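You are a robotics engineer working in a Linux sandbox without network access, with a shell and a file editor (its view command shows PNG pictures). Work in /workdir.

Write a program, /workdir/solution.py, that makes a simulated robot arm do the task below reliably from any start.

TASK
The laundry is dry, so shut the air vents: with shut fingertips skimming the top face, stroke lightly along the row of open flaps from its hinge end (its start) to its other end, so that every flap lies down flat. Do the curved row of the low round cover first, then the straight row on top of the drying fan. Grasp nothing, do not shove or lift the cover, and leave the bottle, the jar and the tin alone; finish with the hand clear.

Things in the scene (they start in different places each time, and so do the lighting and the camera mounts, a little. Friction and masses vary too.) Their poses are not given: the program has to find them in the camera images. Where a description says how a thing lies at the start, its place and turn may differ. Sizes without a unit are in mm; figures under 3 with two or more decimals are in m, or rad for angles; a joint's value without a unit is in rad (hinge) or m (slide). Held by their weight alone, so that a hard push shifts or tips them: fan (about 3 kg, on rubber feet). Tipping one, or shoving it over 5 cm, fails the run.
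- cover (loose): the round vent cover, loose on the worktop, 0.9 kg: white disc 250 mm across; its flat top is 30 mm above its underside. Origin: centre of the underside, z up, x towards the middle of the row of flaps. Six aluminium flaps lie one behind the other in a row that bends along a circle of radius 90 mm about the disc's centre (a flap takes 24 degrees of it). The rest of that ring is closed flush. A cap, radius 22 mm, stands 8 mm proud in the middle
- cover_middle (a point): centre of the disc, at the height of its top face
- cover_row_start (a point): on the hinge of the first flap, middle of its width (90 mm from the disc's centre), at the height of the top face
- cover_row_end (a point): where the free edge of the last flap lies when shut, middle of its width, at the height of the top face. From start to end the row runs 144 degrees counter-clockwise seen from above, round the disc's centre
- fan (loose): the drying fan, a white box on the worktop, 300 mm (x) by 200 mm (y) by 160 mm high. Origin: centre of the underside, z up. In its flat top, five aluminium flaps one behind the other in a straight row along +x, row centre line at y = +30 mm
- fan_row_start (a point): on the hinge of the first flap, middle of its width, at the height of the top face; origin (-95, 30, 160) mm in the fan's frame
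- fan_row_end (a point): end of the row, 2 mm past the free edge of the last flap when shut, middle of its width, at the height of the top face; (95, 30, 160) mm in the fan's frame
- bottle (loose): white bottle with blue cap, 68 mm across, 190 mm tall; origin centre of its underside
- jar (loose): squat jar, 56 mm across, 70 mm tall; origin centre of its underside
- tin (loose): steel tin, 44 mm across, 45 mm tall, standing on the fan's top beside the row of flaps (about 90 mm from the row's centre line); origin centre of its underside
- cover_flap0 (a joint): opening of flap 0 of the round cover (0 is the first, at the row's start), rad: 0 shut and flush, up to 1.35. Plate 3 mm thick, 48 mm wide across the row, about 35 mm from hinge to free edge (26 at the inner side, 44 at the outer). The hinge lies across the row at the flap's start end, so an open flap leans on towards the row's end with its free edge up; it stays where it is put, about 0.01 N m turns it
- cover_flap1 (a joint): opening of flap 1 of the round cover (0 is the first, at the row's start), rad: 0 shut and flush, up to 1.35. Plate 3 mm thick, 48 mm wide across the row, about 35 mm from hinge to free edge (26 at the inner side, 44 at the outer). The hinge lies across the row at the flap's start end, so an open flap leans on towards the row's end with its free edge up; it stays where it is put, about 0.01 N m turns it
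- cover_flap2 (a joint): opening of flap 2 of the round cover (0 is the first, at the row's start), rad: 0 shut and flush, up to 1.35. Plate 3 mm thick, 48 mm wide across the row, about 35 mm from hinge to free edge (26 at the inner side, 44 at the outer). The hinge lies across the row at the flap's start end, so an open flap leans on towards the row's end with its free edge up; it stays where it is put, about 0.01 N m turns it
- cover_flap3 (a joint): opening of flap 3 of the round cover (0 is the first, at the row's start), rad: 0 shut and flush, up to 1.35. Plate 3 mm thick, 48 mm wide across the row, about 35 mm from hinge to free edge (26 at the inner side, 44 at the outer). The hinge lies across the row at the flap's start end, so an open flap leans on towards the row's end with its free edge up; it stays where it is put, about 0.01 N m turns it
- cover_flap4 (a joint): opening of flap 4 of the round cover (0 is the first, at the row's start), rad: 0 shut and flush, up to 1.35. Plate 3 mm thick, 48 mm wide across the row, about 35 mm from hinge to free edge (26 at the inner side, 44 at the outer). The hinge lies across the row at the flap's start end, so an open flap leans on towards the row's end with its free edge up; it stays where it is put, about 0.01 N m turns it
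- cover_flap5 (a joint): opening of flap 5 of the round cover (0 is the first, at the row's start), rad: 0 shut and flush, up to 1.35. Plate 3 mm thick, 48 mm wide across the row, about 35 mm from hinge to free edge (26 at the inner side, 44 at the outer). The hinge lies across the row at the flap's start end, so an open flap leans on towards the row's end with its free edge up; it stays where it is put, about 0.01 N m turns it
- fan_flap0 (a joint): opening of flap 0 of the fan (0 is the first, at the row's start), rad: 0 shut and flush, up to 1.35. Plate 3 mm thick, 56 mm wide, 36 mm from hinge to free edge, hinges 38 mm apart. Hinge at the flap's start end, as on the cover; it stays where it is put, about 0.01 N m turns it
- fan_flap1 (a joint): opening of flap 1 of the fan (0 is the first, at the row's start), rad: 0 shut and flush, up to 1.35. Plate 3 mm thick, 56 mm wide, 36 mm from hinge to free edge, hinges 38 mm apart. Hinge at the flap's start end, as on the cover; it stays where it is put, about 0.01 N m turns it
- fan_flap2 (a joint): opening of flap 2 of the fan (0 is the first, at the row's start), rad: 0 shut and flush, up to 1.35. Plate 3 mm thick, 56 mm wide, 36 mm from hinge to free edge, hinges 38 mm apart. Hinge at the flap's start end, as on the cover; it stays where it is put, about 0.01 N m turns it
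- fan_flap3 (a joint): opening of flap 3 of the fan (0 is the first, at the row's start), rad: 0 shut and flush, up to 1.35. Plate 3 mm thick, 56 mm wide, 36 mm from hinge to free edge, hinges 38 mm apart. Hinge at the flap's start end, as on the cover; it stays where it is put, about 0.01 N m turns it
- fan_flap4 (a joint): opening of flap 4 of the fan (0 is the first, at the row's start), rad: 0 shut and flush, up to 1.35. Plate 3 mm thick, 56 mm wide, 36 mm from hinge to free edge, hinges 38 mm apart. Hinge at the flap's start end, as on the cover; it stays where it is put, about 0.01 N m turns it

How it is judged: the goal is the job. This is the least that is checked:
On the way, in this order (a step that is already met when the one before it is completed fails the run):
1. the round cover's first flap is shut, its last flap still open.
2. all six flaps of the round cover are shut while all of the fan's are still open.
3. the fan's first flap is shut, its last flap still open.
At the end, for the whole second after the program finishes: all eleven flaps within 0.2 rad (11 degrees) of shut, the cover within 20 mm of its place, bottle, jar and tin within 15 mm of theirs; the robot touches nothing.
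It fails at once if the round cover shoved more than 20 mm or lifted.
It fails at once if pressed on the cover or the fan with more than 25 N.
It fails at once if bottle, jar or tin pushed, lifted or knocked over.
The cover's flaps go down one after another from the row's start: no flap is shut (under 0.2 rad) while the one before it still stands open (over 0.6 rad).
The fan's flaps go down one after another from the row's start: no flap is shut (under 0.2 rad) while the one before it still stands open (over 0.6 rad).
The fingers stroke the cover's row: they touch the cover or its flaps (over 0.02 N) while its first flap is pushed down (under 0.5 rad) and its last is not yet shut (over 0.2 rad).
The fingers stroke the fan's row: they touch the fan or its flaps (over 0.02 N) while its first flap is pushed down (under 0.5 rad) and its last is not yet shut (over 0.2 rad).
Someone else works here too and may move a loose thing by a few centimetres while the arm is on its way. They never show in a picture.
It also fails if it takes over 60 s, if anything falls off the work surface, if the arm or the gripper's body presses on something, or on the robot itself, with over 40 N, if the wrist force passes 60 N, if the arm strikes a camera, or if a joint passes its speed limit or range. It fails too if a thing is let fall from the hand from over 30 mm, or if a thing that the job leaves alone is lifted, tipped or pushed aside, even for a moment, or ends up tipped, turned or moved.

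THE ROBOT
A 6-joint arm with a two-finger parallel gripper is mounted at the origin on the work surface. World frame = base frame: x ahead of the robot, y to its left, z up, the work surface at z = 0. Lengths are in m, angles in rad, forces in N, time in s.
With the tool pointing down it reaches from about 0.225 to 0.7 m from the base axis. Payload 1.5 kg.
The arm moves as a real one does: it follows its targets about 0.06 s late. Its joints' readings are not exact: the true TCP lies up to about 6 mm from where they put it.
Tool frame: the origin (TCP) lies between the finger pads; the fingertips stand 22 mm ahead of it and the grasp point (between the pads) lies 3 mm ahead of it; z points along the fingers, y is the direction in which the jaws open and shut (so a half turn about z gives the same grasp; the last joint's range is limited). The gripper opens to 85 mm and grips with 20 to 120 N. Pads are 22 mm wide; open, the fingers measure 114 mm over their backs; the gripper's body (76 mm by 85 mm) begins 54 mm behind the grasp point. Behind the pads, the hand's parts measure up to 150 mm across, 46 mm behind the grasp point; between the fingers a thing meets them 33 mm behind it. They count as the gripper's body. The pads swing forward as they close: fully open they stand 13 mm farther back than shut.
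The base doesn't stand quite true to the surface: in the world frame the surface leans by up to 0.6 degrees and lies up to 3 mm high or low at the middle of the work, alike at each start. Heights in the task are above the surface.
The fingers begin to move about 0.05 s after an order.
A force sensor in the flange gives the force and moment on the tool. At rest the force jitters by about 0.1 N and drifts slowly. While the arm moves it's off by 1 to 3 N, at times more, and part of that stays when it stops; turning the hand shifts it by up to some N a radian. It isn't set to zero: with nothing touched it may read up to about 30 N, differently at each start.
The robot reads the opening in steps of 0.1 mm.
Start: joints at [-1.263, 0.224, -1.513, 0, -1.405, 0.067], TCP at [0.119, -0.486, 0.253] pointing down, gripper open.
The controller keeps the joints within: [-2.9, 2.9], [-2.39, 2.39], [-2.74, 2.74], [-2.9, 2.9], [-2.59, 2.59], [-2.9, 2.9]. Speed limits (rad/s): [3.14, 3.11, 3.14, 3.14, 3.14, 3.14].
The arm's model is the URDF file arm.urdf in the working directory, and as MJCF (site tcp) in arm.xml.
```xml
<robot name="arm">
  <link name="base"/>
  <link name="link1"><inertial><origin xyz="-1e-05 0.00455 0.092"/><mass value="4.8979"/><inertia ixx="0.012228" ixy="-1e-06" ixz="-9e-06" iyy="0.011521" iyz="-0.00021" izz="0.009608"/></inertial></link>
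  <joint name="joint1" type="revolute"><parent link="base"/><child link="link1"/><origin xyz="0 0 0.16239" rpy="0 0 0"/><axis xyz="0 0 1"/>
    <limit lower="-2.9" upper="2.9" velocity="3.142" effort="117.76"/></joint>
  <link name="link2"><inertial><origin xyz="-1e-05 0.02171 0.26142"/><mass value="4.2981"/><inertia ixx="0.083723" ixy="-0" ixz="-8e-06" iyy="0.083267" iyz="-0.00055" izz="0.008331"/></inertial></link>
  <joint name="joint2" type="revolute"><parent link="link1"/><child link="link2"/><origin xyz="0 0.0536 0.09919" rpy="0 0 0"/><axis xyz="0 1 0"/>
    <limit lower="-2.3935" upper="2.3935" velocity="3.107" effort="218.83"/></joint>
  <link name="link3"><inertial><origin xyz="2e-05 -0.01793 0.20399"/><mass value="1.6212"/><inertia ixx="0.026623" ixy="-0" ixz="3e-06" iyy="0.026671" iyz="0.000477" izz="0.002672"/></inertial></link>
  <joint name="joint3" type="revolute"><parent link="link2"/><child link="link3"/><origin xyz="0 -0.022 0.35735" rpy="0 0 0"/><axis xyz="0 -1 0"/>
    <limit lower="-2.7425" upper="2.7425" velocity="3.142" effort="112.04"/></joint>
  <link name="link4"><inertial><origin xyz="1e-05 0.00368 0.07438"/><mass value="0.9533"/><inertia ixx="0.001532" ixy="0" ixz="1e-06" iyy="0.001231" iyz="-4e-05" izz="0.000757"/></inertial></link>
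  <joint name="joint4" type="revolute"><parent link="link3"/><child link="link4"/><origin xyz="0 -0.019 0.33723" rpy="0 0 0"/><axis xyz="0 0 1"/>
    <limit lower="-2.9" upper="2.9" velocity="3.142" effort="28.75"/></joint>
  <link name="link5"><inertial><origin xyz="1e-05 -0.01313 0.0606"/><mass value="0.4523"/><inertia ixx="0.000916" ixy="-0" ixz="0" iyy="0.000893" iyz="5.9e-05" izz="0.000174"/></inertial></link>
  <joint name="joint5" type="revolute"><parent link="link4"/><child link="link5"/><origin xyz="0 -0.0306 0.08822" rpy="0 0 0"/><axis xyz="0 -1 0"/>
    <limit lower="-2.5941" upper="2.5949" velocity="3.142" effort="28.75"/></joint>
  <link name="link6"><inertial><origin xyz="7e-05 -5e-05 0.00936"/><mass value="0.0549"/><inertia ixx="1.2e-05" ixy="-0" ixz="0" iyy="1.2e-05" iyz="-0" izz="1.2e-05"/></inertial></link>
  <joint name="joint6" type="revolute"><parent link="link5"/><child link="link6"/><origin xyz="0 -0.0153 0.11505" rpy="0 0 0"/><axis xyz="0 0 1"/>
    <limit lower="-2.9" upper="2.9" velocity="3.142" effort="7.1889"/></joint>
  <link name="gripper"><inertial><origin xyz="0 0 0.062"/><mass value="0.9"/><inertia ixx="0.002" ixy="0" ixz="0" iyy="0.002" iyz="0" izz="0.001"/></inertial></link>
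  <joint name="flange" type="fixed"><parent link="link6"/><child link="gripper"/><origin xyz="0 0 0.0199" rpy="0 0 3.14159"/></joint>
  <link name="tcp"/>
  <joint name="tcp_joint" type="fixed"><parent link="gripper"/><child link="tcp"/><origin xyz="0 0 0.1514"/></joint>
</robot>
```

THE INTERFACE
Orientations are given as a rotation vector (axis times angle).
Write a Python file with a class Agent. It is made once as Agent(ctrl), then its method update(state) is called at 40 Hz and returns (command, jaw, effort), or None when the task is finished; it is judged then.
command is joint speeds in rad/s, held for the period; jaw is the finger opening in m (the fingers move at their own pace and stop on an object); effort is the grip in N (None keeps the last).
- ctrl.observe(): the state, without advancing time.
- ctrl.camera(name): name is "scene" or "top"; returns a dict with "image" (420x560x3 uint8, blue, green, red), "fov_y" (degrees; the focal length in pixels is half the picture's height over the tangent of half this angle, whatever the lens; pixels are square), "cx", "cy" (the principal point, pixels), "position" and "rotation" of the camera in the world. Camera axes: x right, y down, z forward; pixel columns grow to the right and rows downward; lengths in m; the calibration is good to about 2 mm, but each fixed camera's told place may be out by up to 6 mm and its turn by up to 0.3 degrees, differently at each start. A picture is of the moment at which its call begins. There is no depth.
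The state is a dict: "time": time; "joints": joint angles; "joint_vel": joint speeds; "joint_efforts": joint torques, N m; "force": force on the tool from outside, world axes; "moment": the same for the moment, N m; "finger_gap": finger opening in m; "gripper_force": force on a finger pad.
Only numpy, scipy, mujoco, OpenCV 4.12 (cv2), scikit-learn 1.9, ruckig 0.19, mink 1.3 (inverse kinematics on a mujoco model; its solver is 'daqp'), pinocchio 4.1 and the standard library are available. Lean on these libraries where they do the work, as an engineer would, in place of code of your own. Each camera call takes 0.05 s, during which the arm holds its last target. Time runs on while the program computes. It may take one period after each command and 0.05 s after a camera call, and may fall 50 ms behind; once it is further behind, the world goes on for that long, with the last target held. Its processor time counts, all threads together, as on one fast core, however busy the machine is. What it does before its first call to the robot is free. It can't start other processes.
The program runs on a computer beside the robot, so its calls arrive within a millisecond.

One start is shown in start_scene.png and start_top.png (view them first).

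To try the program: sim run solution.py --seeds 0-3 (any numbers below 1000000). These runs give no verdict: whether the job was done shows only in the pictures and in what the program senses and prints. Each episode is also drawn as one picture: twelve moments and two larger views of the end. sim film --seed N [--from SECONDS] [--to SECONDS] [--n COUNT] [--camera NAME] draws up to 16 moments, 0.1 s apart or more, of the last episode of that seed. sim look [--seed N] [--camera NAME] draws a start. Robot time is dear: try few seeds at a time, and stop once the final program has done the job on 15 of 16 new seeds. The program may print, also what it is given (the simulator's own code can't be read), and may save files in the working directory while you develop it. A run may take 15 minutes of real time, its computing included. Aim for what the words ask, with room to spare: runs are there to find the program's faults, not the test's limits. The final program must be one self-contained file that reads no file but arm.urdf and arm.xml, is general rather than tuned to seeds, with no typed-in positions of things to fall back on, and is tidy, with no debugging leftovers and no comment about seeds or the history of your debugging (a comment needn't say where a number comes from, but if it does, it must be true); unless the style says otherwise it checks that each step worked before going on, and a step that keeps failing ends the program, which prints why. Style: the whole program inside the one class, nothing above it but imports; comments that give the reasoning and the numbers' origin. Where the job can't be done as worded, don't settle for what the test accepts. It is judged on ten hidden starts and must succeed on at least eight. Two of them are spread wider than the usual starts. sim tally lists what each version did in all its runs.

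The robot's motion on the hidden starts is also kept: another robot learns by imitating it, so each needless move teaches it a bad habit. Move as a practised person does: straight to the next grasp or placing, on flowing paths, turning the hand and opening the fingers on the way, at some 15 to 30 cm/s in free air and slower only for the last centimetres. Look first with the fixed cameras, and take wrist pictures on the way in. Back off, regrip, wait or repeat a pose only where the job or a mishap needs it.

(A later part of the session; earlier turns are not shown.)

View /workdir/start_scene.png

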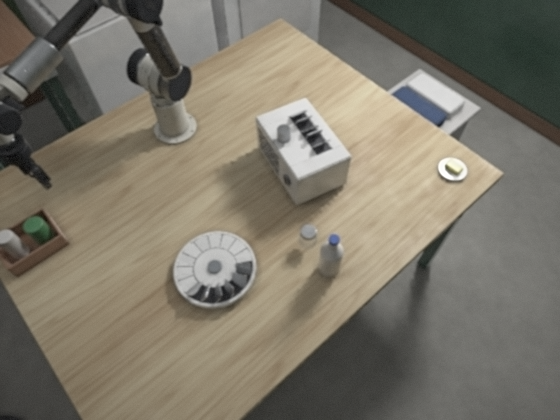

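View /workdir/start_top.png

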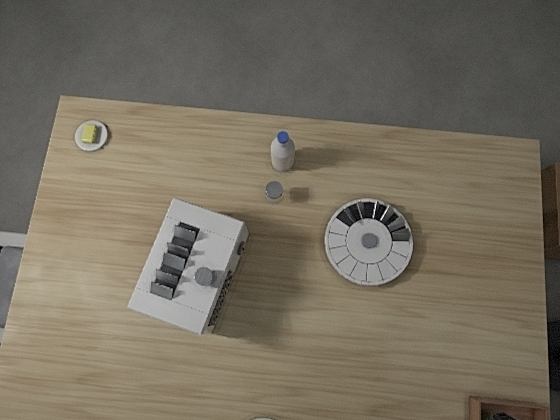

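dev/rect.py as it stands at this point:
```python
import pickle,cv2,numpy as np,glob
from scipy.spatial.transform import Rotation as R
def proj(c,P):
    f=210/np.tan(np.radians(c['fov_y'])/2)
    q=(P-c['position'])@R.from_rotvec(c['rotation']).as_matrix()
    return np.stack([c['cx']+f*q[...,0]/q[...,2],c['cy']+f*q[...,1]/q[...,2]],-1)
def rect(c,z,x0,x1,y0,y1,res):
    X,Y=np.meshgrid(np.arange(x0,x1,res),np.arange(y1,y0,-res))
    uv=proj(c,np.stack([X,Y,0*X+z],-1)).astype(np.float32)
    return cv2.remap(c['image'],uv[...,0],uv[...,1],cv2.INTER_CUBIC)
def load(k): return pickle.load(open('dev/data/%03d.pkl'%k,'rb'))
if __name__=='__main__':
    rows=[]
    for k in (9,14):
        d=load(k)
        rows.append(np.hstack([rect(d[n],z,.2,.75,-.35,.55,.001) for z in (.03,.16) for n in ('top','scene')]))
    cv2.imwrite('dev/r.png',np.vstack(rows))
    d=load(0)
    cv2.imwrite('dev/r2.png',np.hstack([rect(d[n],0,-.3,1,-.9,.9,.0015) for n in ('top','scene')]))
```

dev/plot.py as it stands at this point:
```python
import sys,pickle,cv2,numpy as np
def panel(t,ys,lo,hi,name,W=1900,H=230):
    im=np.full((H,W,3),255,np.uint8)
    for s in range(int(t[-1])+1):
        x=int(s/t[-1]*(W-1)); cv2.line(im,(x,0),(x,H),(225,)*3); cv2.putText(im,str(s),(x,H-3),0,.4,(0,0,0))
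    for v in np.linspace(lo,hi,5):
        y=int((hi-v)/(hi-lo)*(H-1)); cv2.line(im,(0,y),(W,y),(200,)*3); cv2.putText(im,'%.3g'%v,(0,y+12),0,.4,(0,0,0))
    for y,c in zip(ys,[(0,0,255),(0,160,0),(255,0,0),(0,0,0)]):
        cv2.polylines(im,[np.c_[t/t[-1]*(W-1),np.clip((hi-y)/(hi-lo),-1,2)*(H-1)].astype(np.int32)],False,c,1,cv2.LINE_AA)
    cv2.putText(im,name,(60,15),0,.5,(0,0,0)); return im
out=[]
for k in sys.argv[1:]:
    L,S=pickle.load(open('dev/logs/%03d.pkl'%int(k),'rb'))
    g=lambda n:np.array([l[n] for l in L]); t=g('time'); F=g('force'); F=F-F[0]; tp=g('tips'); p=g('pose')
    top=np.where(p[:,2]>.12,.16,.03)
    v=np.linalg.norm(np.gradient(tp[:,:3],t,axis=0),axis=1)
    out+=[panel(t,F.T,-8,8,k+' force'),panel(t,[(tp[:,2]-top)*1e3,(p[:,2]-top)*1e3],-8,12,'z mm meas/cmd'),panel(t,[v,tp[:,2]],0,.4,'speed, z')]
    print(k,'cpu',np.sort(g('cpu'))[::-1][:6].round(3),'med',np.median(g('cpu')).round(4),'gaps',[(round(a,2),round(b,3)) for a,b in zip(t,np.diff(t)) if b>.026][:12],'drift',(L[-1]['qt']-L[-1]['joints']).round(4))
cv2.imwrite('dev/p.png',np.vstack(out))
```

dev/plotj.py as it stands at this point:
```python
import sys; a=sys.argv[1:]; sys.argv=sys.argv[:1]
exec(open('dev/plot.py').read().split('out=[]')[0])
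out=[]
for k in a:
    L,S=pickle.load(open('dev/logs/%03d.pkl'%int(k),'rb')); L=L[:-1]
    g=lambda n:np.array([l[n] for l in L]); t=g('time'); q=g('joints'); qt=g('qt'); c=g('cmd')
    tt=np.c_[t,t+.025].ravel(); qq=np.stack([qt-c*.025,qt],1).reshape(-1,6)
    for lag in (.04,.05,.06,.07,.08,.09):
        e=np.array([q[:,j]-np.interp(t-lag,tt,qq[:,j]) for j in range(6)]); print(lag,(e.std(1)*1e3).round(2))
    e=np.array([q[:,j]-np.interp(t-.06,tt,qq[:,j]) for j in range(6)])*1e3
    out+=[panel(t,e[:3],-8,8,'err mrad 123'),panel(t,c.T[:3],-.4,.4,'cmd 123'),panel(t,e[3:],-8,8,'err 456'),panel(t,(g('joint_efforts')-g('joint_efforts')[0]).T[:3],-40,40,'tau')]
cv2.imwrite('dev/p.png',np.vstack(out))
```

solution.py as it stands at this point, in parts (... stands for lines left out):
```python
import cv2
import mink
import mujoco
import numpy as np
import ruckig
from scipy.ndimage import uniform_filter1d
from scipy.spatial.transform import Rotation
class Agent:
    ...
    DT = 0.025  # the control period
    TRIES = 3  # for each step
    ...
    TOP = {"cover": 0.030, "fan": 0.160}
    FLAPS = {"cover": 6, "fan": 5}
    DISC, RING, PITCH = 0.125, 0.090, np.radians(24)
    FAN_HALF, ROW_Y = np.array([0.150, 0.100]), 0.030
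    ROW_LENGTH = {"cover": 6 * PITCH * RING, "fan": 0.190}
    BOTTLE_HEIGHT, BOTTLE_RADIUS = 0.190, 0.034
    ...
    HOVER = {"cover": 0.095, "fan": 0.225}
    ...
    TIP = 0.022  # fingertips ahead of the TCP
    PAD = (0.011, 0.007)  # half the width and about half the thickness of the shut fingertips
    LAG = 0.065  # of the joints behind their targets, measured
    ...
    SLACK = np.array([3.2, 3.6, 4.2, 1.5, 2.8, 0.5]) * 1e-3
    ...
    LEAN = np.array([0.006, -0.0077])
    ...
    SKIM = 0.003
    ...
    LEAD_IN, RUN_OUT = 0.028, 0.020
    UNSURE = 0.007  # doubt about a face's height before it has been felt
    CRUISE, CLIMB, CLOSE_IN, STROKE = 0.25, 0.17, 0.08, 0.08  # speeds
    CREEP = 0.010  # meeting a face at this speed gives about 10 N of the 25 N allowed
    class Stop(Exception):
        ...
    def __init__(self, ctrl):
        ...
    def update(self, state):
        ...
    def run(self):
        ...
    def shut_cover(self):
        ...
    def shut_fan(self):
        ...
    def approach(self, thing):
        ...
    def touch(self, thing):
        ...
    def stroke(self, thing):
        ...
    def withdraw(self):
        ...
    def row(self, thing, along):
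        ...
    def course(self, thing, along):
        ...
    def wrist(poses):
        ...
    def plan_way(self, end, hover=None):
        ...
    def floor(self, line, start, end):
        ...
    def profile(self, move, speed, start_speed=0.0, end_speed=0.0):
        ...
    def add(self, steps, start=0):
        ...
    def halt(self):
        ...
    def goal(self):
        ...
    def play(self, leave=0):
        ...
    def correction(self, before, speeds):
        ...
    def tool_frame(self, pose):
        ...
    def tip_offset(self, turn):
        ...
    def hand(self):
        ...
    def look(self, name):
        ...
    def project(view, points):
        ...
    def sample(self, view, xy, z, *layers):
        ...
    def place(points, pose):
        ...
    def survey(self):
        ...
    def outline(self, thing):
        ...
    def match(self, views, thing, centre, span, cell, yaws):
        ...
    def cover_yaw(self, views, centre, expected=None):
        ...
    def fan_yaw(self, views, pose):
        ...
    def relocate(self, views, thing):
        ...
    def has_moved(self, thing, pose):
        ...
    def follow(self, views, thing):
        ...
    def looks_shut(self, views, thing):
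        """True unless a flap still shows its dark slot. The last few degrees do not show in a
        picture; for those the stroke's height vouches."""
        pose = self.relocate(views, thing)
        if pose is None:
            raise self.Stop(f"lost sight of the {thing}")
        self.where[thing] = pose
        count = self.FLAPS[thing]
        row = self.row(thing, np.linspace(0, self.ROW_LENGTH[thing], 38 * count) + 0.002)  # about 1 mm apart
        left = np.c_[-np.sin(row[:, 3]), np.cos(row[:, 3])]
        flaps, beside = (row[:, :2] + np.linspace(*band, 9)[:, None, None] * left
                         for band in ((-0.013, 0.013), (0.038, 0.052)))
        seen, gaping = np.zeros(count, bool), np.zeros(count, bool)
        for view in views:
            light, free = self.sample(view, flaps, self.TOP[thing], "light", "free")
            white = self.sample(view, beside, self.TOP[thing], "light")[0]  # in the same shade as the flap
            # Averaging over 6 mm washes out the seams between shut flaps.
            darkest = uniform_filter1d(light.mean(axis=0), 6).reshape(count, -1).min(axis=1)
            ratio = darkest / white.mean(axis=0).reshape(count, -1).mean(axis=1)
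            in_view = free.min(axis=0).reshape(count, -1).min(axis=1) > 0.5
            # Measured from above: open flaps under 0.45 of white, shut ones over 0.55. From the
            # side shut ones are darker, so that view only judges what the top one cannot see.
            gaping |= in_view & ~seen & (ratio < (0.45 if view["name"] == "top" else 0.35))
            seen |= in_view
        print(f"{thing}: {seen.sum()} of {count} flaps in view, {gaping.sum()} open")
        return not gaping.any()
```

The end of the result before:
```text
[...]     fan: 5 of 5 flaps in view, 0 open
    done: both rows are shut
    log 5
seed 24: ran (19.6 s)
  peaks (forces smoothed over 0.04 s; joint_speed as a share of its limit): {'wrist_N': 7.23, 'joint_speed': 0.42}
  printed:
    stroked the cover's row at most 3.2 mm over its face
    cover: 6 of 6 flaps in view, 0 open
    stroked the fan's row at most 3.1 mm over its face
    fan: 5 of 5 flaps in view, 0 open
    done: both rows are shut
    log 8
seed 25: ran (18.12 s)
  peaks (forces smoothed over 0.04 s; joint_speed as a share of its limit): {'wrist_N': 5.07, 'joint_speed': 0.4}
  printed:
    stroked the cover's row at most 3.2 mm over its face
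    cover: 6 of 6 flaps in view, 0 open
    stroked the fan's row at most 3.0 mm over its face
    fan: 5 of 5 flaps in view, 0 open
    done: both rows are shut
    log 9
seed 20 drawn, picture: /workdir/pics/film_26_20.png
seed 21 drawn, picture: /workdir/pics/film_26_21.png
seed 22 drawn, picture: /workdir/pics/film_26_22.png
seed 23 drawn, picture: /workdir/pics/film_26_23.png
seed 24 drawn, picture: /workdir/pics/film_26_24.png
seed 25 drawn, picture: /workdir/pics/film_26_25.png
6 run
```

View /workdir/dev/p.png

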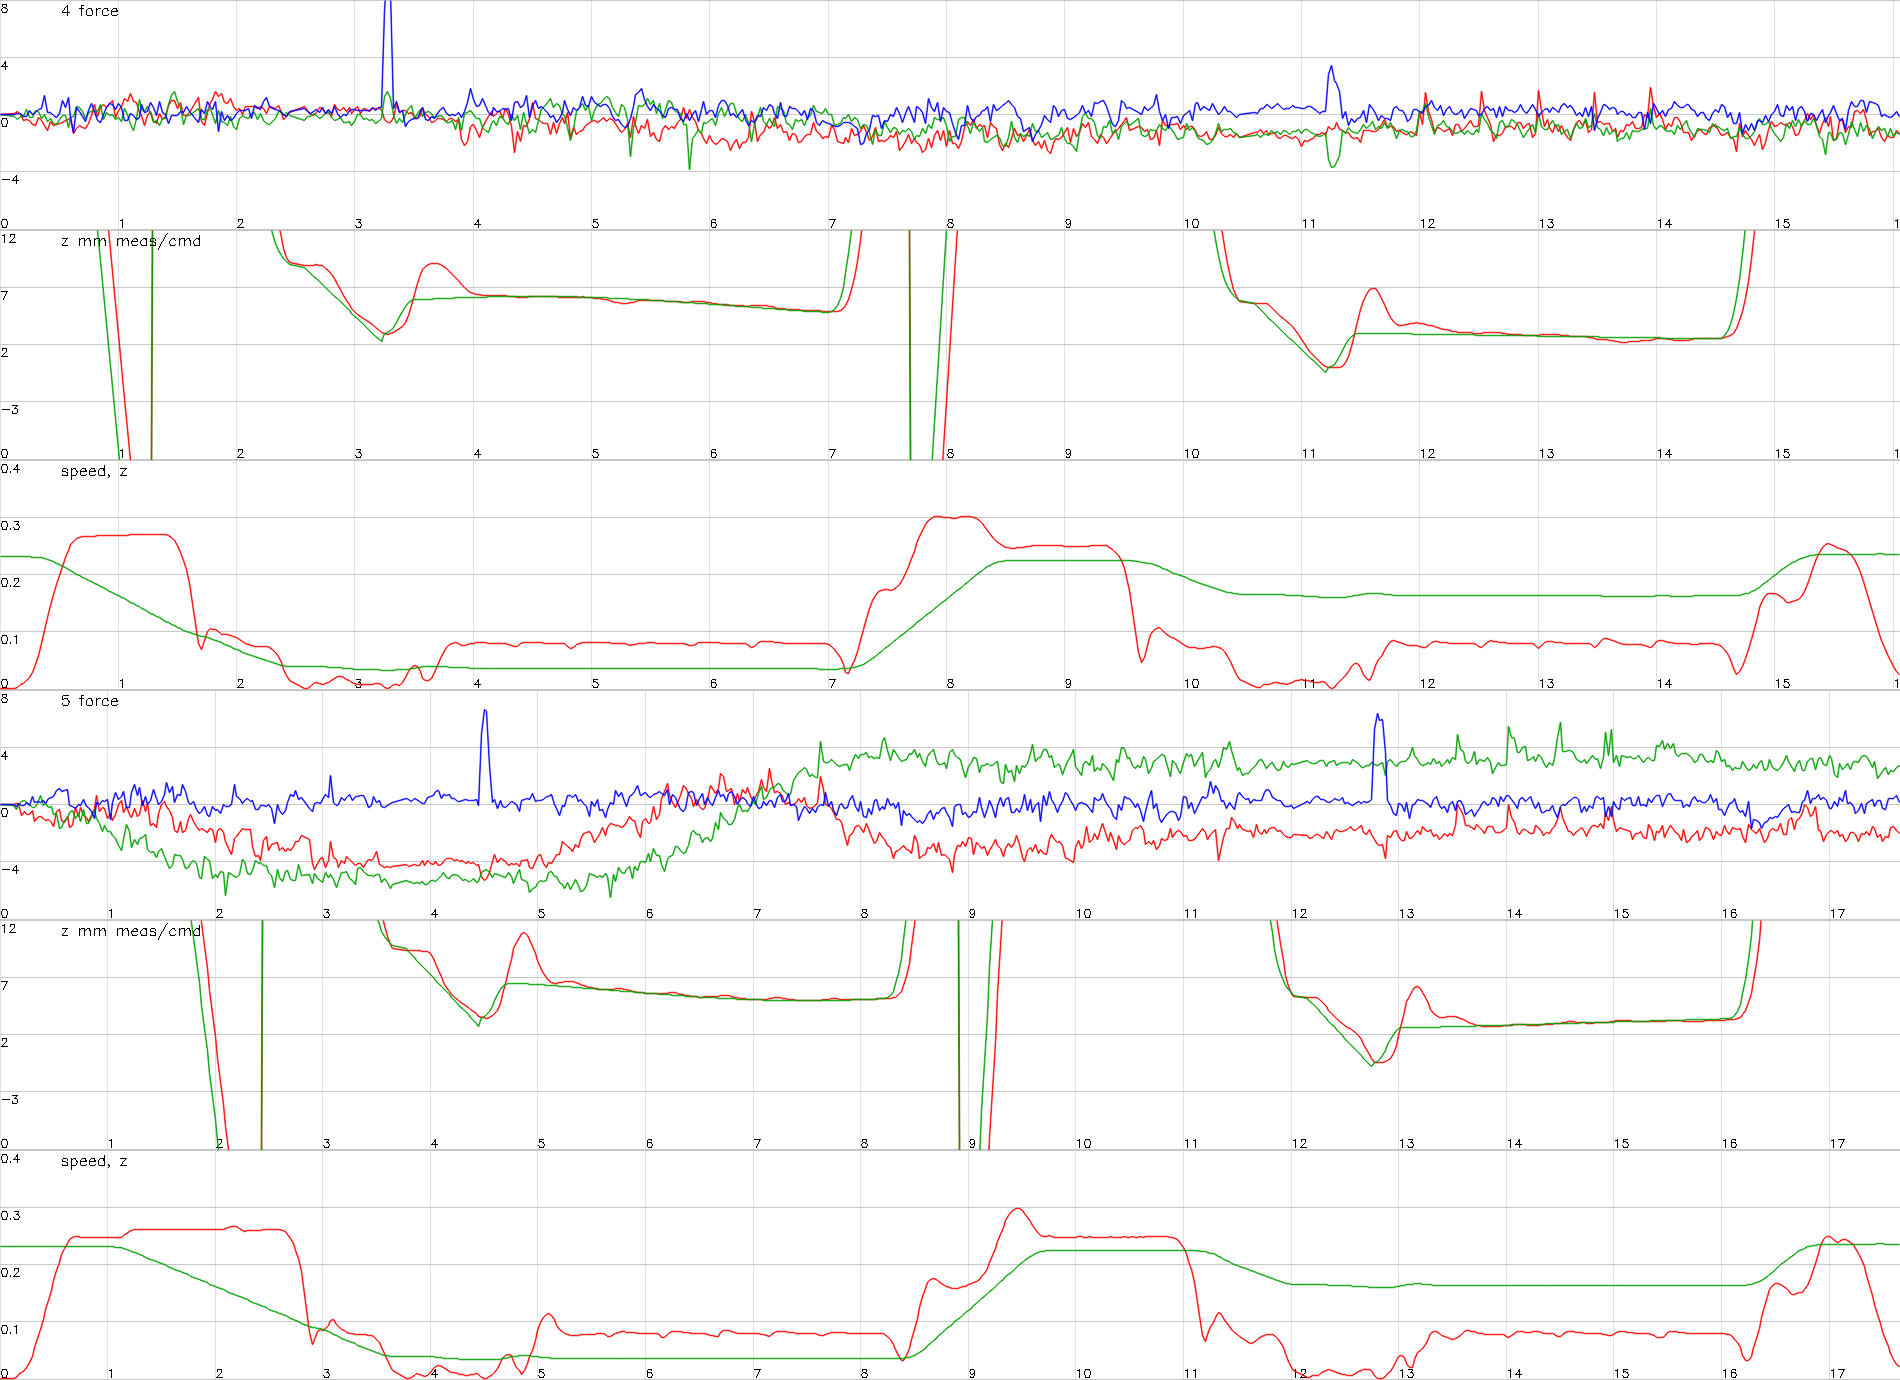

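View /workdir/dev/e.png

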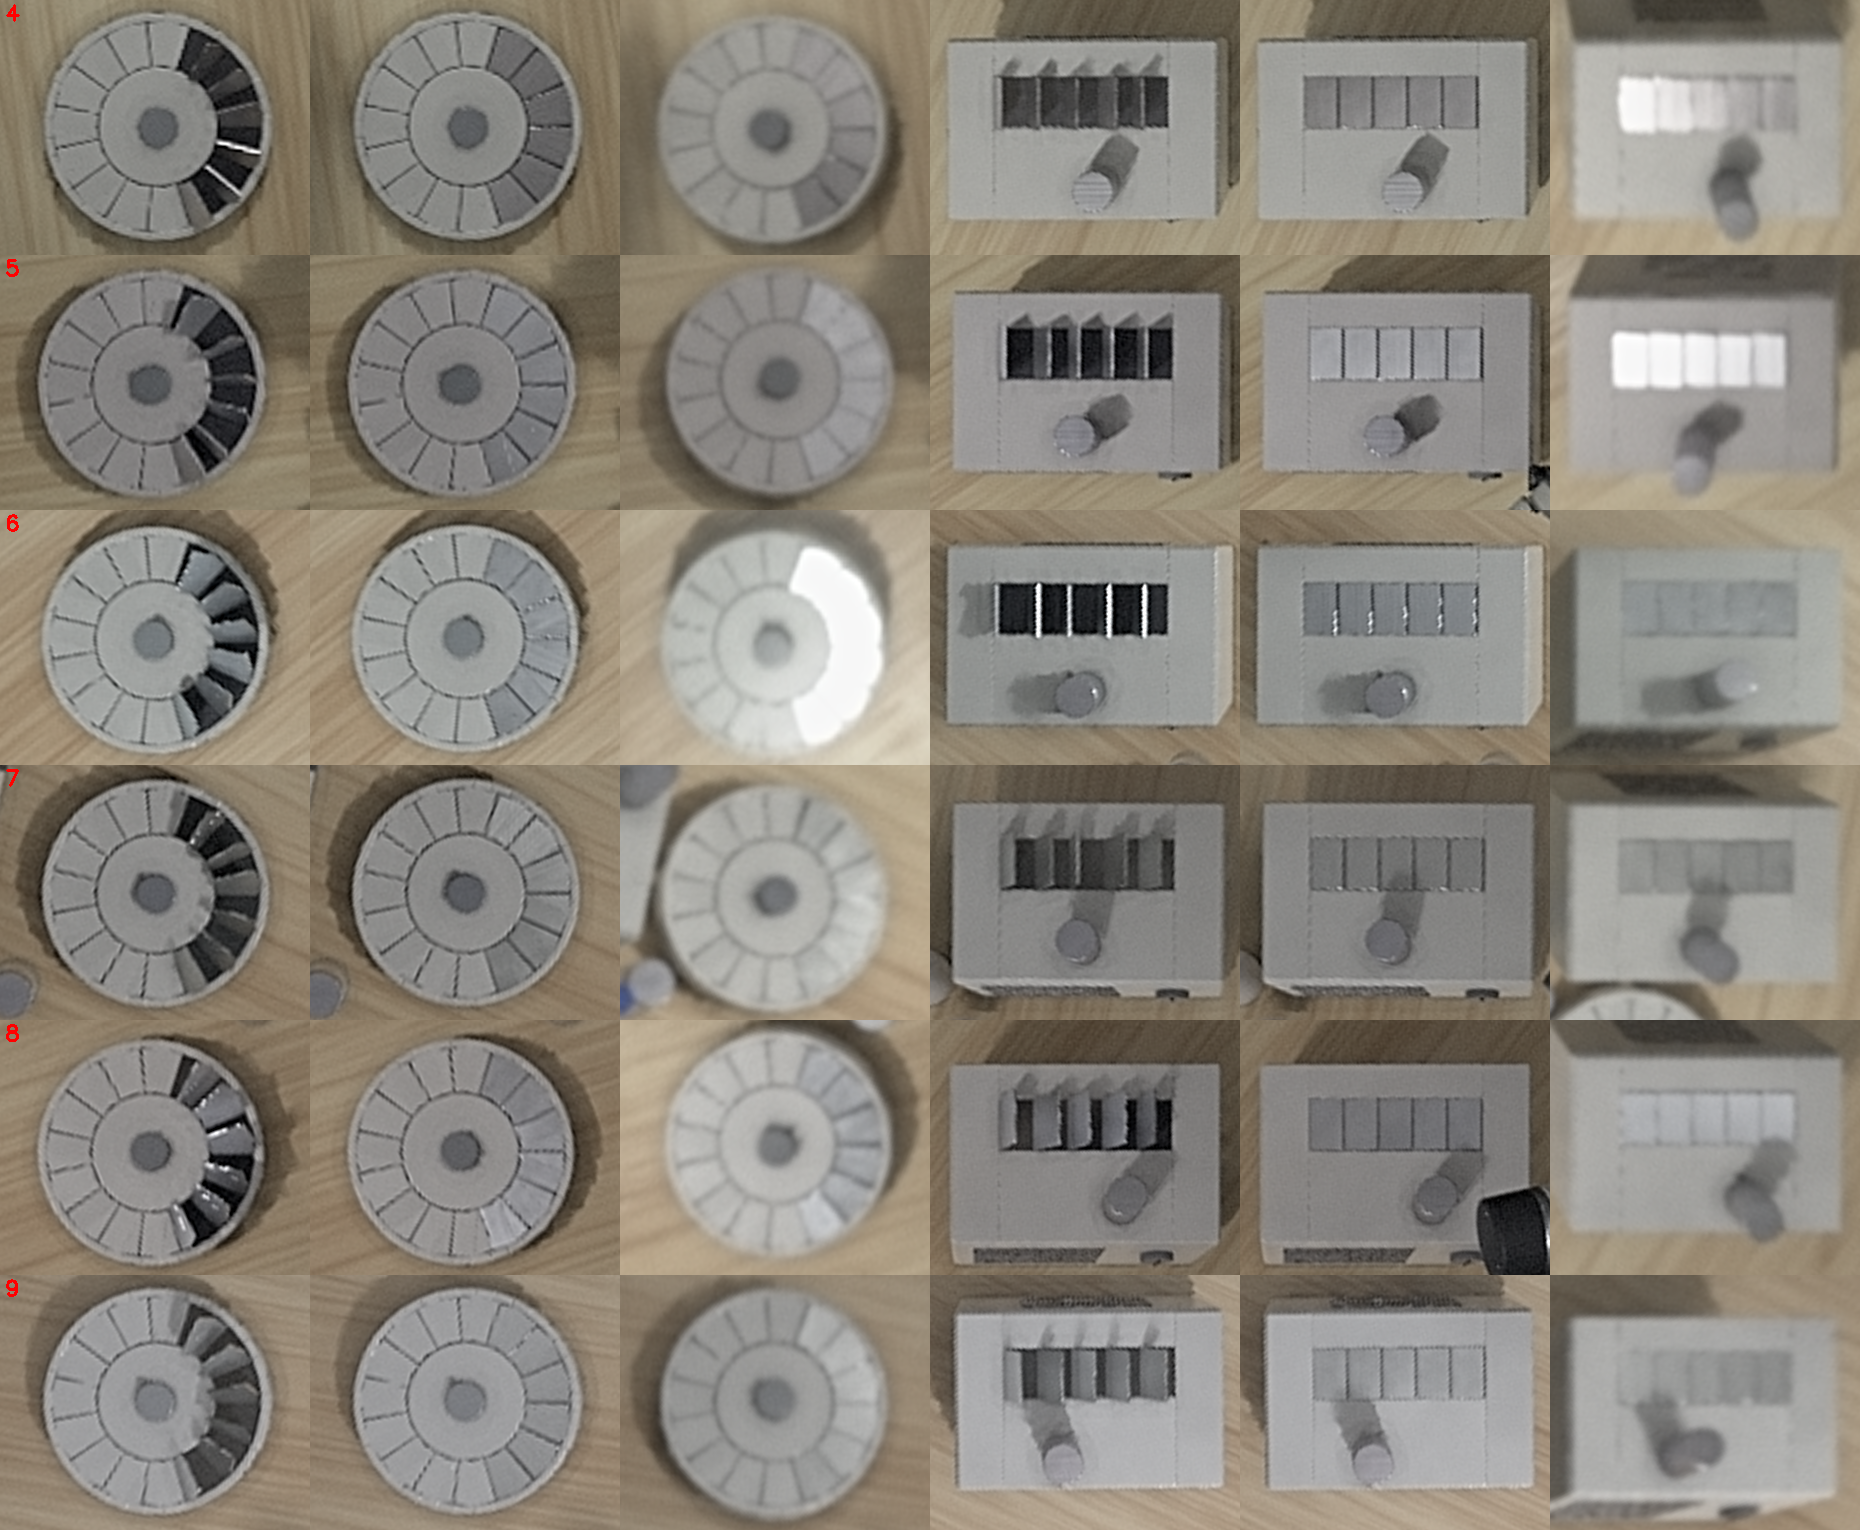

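```bash
cd /workdir; cat > dev/an2.py <<'E'
import sys,pickle,io,contextlib; sys.path[:0]=['dev','.']
from rect import *
src=open('solution.py').read().replace("            seen |= in_view\n","            seen |= in_view\n            self.dbg.append(np.where(in_view,ratio,np.nan).round(2)); self.dbg.append(np.where(in_view,darkest/np.percentile(light.mean(axis=0).reshape(count,-1),75,axis=1),np.nan).round(2))\n")
exec(src)
np.set_printoptions(linewidth=220,suppress=True)
class C:
    def __init__(s,S): s.S=S; s.i=0
    def observe(s): return s.S[s.i][1]
    def camera(s,n): assert s.S[s.i][0]==n; s.i+=1; return s.S[s.i-1][2]
def touches(L):
    F=np.array([l['force'][2] for l in L]); p=np.array([l['pose'] for l in L]); h=np.array([l['tips'] for l in L])
    dz=np.diff(p[:,2]); return [(h[i+1],F[i:i+6].max()-np.median(F[i-8:i-1])) for i in range(1,len(dz)) if abs(dz[i-1]+.00025)<1e-6 and dz[i]>0]
T=[]
for k in map(int,sys.argv[1:]):
    L,S=pickle.load(open('dev/logs/%03d.pkl'%k,'rb')); c=C(S); a=Agent(c); a.survey(); c.i=0
    V=[a.look(s[0]) for s in S]; print('== log',k,[s[0][0]+'%.1f'%s[1]['time'] for s in S], 'shift',(a.camera_shift['top']*1e3).round())
    for th in('cover','fan'):
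        o=[]
        for v in V:
            w=a.where[th]; p,s=a.match([v],th,w,(.08,.08),.004,[w[2]] if th=='cover' else w[2]+np.radians(np.arange(-20,21,2)))
            o.append('%d/%d/%.2f'%(np.hypot(*(p-w)[:2])*1e3,np.degrees(p[2]-w[2]),s))
        print(th,o)
    print('coveryaw at hover',np.degrees(a.cover_yaw(V[3:5],a.where['cover'][:2],a.where['cover'][2]+.15)-a.where['cover'][2]).round())
    for th,vs in(('cover',V[-4:-2]),('fan',V[-2:])):
        a.dbg=[]
        with contextlib.redirect_stdout(io.StringIO()): a.looks_shut(vs,th)
        print(th,*a.dbg)
    for h,f in touches(L): T.append(np.r_[h[:2],(h[2]-(.16 if h[2]>.1 else .03))*1e3,h[2]>.1,f,k])
    d=cv2.absdiff(S[0][2]['image'],S[-2][2]['image']); cv2.imwrite('dev/d%d.png'%k,cv2.addWeighted(S[0][2]['image'],.5,S[-2][2]['image'],.5,0)[80:330,80:520])
T=np.array(T); A=np.c_[np.ones(len(T)),T[:,0]-.5,T[:,1],T[:,3]]; c=np.linalg.lstsq(A,T[:,2])[0]; print(c,(A@c-T[:,2]).round(1),T[:,4].round(1))
ims=[cv2.imread('dev/d%s.png'%k) for k in sys.argv[1:]]; ims+=[ims[0]*0]*(-len(ims)%4)
cv2.imwrite('dev/d.png',np.vstack([np.hstack(ims[i:i+4]) for i in range(0,len(ims),4)]))
E
python3 dev/an2.py 4 5 6 7 8 9
cat > dev/plotz.py <<'E'
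import sys; a=sys.argv[1:]; sys.argv=sys.argv[:1]
exec(open('dev/plot.py').read().split('out=[]')[0])
out=[]
for k,t0 in zip(a[::2],a[1::2]):
    L,S=pickle.load(open('dev/logs/%03d.pkl'%int(k),'rb')); L=L[:-1]
    g=lambda n:np.array([l[n] for l in L]); t=g('time'); q=g('joints'); qt=g('qt'); c=g('cmd'); tg=q[0]+np.cumsum(c,0)*.025
    m=(t>float(t0))&(t<float(t0)+1.6)
    for j in (1,2):
        z=qt[m][0,j]; out+=[panel(t[m]-t[m][0],[(q[m,j]-z)*1e3,(qt[m,j]-z)*1e3,(tg[m,j]-z)*1e3,g('joint_efforts')[m,j]-g('joint_efforts')[m,j].mean()],-30,30,f'{k} j{j+1} meas/ref/target/tau',H=400)]
cv2.imwrite('dev/p.png',np.vstack(out))
E
python3 dev/plotz.py 4 2.6 5 3.8
```

View /workdir/dev/p.png

View /workdir/dev/d.png

```text
== log 4 ['t0.0', 's0.1', 's1.6', 't2.5', 's2.5', 's9.6', 't10.5', 's10.5', 't16.1', 's16.1'] shift [-2. -2.  0.]
cover ['0/0/0.92', '0/0/0.85', '0/0/0.84', '0/0/0.88', '0/0/0.84', '0/0/0.84', '0/0/0.93', '0/0/0.84', '0/0/0.94', '0/0/0.86']
fan ['0/0/0.89', '0/0/0.71', '0/0/0.71', '0/0/0.88', '0/0/0.71', '4/0/0.69', '4/0/0.89', '4/0/0.67', '0/0/0.88', '0/0/0.71']
coveryaw at hover 1.0
cover [0.62 0.57 0.59 0.6  0.61 0.68] [0.71 0.7  0.74 0.78 0.77 0.82] [0.72 0.77 0.82 0.86 0.86 0.93] [0.85 0.87 0.84 0.89 0.85 0.89]
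fan [0.58 0.62 0.64 0.67 0.65] [0.73 0.77 0.74 0.79 0.75] [1.24 1.13 1.03 0.9  0.9 ] [0.92 0.89 0.9  0.88 0.94]
== log 5 ['t0.0', 's0.1', 's2.8', 't3.6', 's3.7', 's11.1', 't12.0', 's12.1', 't17.6', 's17.7'] shift [1. 4. 0.]
cover ['0/0/0.93', '0/0/0.84', '5/0/0.85', '0/0/0.93', '0/0/0.83', '4/0/0.85', '0/0/0.93', '0/0/0.85', '0/0/0.93', '0/0/0.86']
fan ['0/0/0.88', '0/0/0.64', '5/0/0.64', '0/0/0.87', '5/0/0.64', '0/0/0.64', '4/0/0.90', '4/0/0.64', '0/0/0.88', '5/0/0.63']
coveryaw at hover 9.0
cover [0.62 0.7  0.78 0.8  0.84 0.8 ] [0.65 0.74 0.78 0.76 0.78 0.73] [0.99 0.99 1.03 1.09 1.16 0.99] [0.92 0.91 0.9  0.89 0.9  0.78]
fan [0.75 0.76 0.72 0.72 0.65] [0.69 0.71 0.66 0.69 0.6 ] [1.41 1.37 1.35 1.24 0.92] [0.96 0.92 0.9  0.85 0.64]
== log 6 ['t0.0', 's0.1', 's4.0', 't5.0', 's5.0', 's12.4', 't13.3', 's13.3', 't18.9', 's18.9'] shift [-1.  3.  0.]
cover ['0/0/0.94', '0/0/0.72', '0/0/0.73', '0/0/0.94', '0/0/0.75', '4/0/0.50', '4/0/0.92', '4/0/0.50', '4/0/0.92', '4/0/0.50']
fan ['5/0/0.82', '0/0/0.74', '0/0/0.71', '0/0/0.82', '4/0/0.70', '4/0/0.69', '11/0/0.82', '4/2/0.68', '4/0/0.83', '0/0/0.72']
coveryaw at hover 17.0
cover [0.69 0.74 0.81 0.84 0.77 0.77] [0.79 0.81 0.87 0.91 0.88 0.88] [1.1  1.11 1.12 1.14 1.15 1.04] [1.   1.   1.   1.   1.   0.88]
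fan [0.65 0.69 0.71 0.73 0.79] [0.81 0.83 0.84 0.85 0.9 ] [0.9  0.86 0.88 0.88 0.88] [0.95 0.93 0.95 0.96 0.98]
== log 7 ['t0.0', 's0.1', 's3.7', 't4.6', 's4.6', 's11.5', 't12.4', 's12.5', 't18.1', 's18.1'] shift [ 4. -1.  0.]
cover ['0/0/0.90', '0/0/0.68', '0/0/0.72', '0/0/0.91', '4/0/0.71', '4/0/0.78', '0/0/0.90', '4/0/0.79', '0/0/0.90', '0/0/0.76']
fan ['4/-2/0.77', '0/0/0.66', '4/0/0.66', '4/-2/0.79', '4/0/0.67', '4/0/0.65', '5/2/0.83', '4/0/0.69', '4/-2/0.77', '0/0/0.66']
coveryaw at hover 4.0
cover [0.69 0.68 0.72 0.74 0.78 0.66] [0.78 0.76 0.77 0.75 0.73 0.62] [0.96 1.03 1.08 0.94 0.84  nan] [0.94 0.95 0.96 0.85 0.27  nan]
fan [0.66 0.69 0.66 0.7  0.73] [0.73 0.77 0.77 0.8  0.8 ] [0.86 0.81 0.78 0.78 0.79] [0.96 0.95 0.94 0.96 0.96]
== log 8 ['t0.0', 's0.1', 's3.4', 't4.3', 's4.3', 's11.7', 't12.6', 's12.6', 't18.2', 's18.2'] shift [ 5. -6.  0.]
cover ['0/0/0.85', '0/0/0.86', '0/0/0.86', '4/0/0.89', '0/0/0.86', '0/0/0.88', '4/0/0.85', '0/0/0.88', '4/0/0.85', '0/0/0.88']
fan ['5/2/0.73', '0/0/0.70', '4/0/0.67', '0/2/0.80', '0/0/0.69', '0/0/0.67', '4/0/0.87', '0/0/0.70', '4/2/0.74', '0/0/0.70']
coveryaw at hover 0.0
cover [0.86 0.83 0.82 0.81 0.78 0.74] [0.77 0.83 0.82 0.84 0.87 0.85] [0.82 0.78 0.74 0.73 0.8  0.83] [0.76 0.83 0.82 0.84 0.91 0.91]
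fan [0.71 0.69 0.69 0.68 0.71] [0.82 0.78 0.8  0.77 0.8 ] [1.03 1.01 1.01 0.99 1.05] [0.96 0.94 0.93 0.91 0.93]
== log 9 ['t0.0', 's0.1', 's2.4', 't3.2', 's3.2', 's10.0', 't10.1', 't11.0', 's11.0', 't16.7', 's16.8'] shift [ 4. -3.  0.]
cover ['0/0/0.94', '4/0/0.89', '4/0/0.90', '0/0/0.00', '4/0/0.90', '4/0/0.91', '0/0/0.94', '0/0/0.94', '4/0/0.91', '0/0/0.94', '4/0/0.91']
fan ['4/0/0.87', '4/0/0.63', '4/0/0.63', '4/0/0.86', '4/0/0.63', '16/2/0.62', '5/0/0.83', '5/0/0.85', '16/2/0.64', '4/0/0.86', '4/0/0.63']
coveryaw at hover 9.0
cover [0.68 0.71 0.73 0.76 0.86 0.82] [0.74 0.78 0.8  0.83 0.93 0.89] [0.87 0.92 1.01 1.06 1.02 0.9 ] [0.9  0.88 0.92 0.93 0.89 0.8 ]
fan [0.72 0.72 0.77 0.76 0.81] [0.82 0.79 0.81 0.82 0.83] [0.93 0.89 0.86 0.82 0.83] [0.95 0.97 0.95 0.95 0.96]
[ 0.67577743  5.44371205 -7.49560382  0.19738187] [-0.  -0.1  0.  -0.  -0.  -0.   0.   0.   0.1 -0.  -0.   0.1] [10.2  3.   6.4  6.2  8.4  5.8  6.9  6.5 10.4  5.2  5.3  6.3]
```

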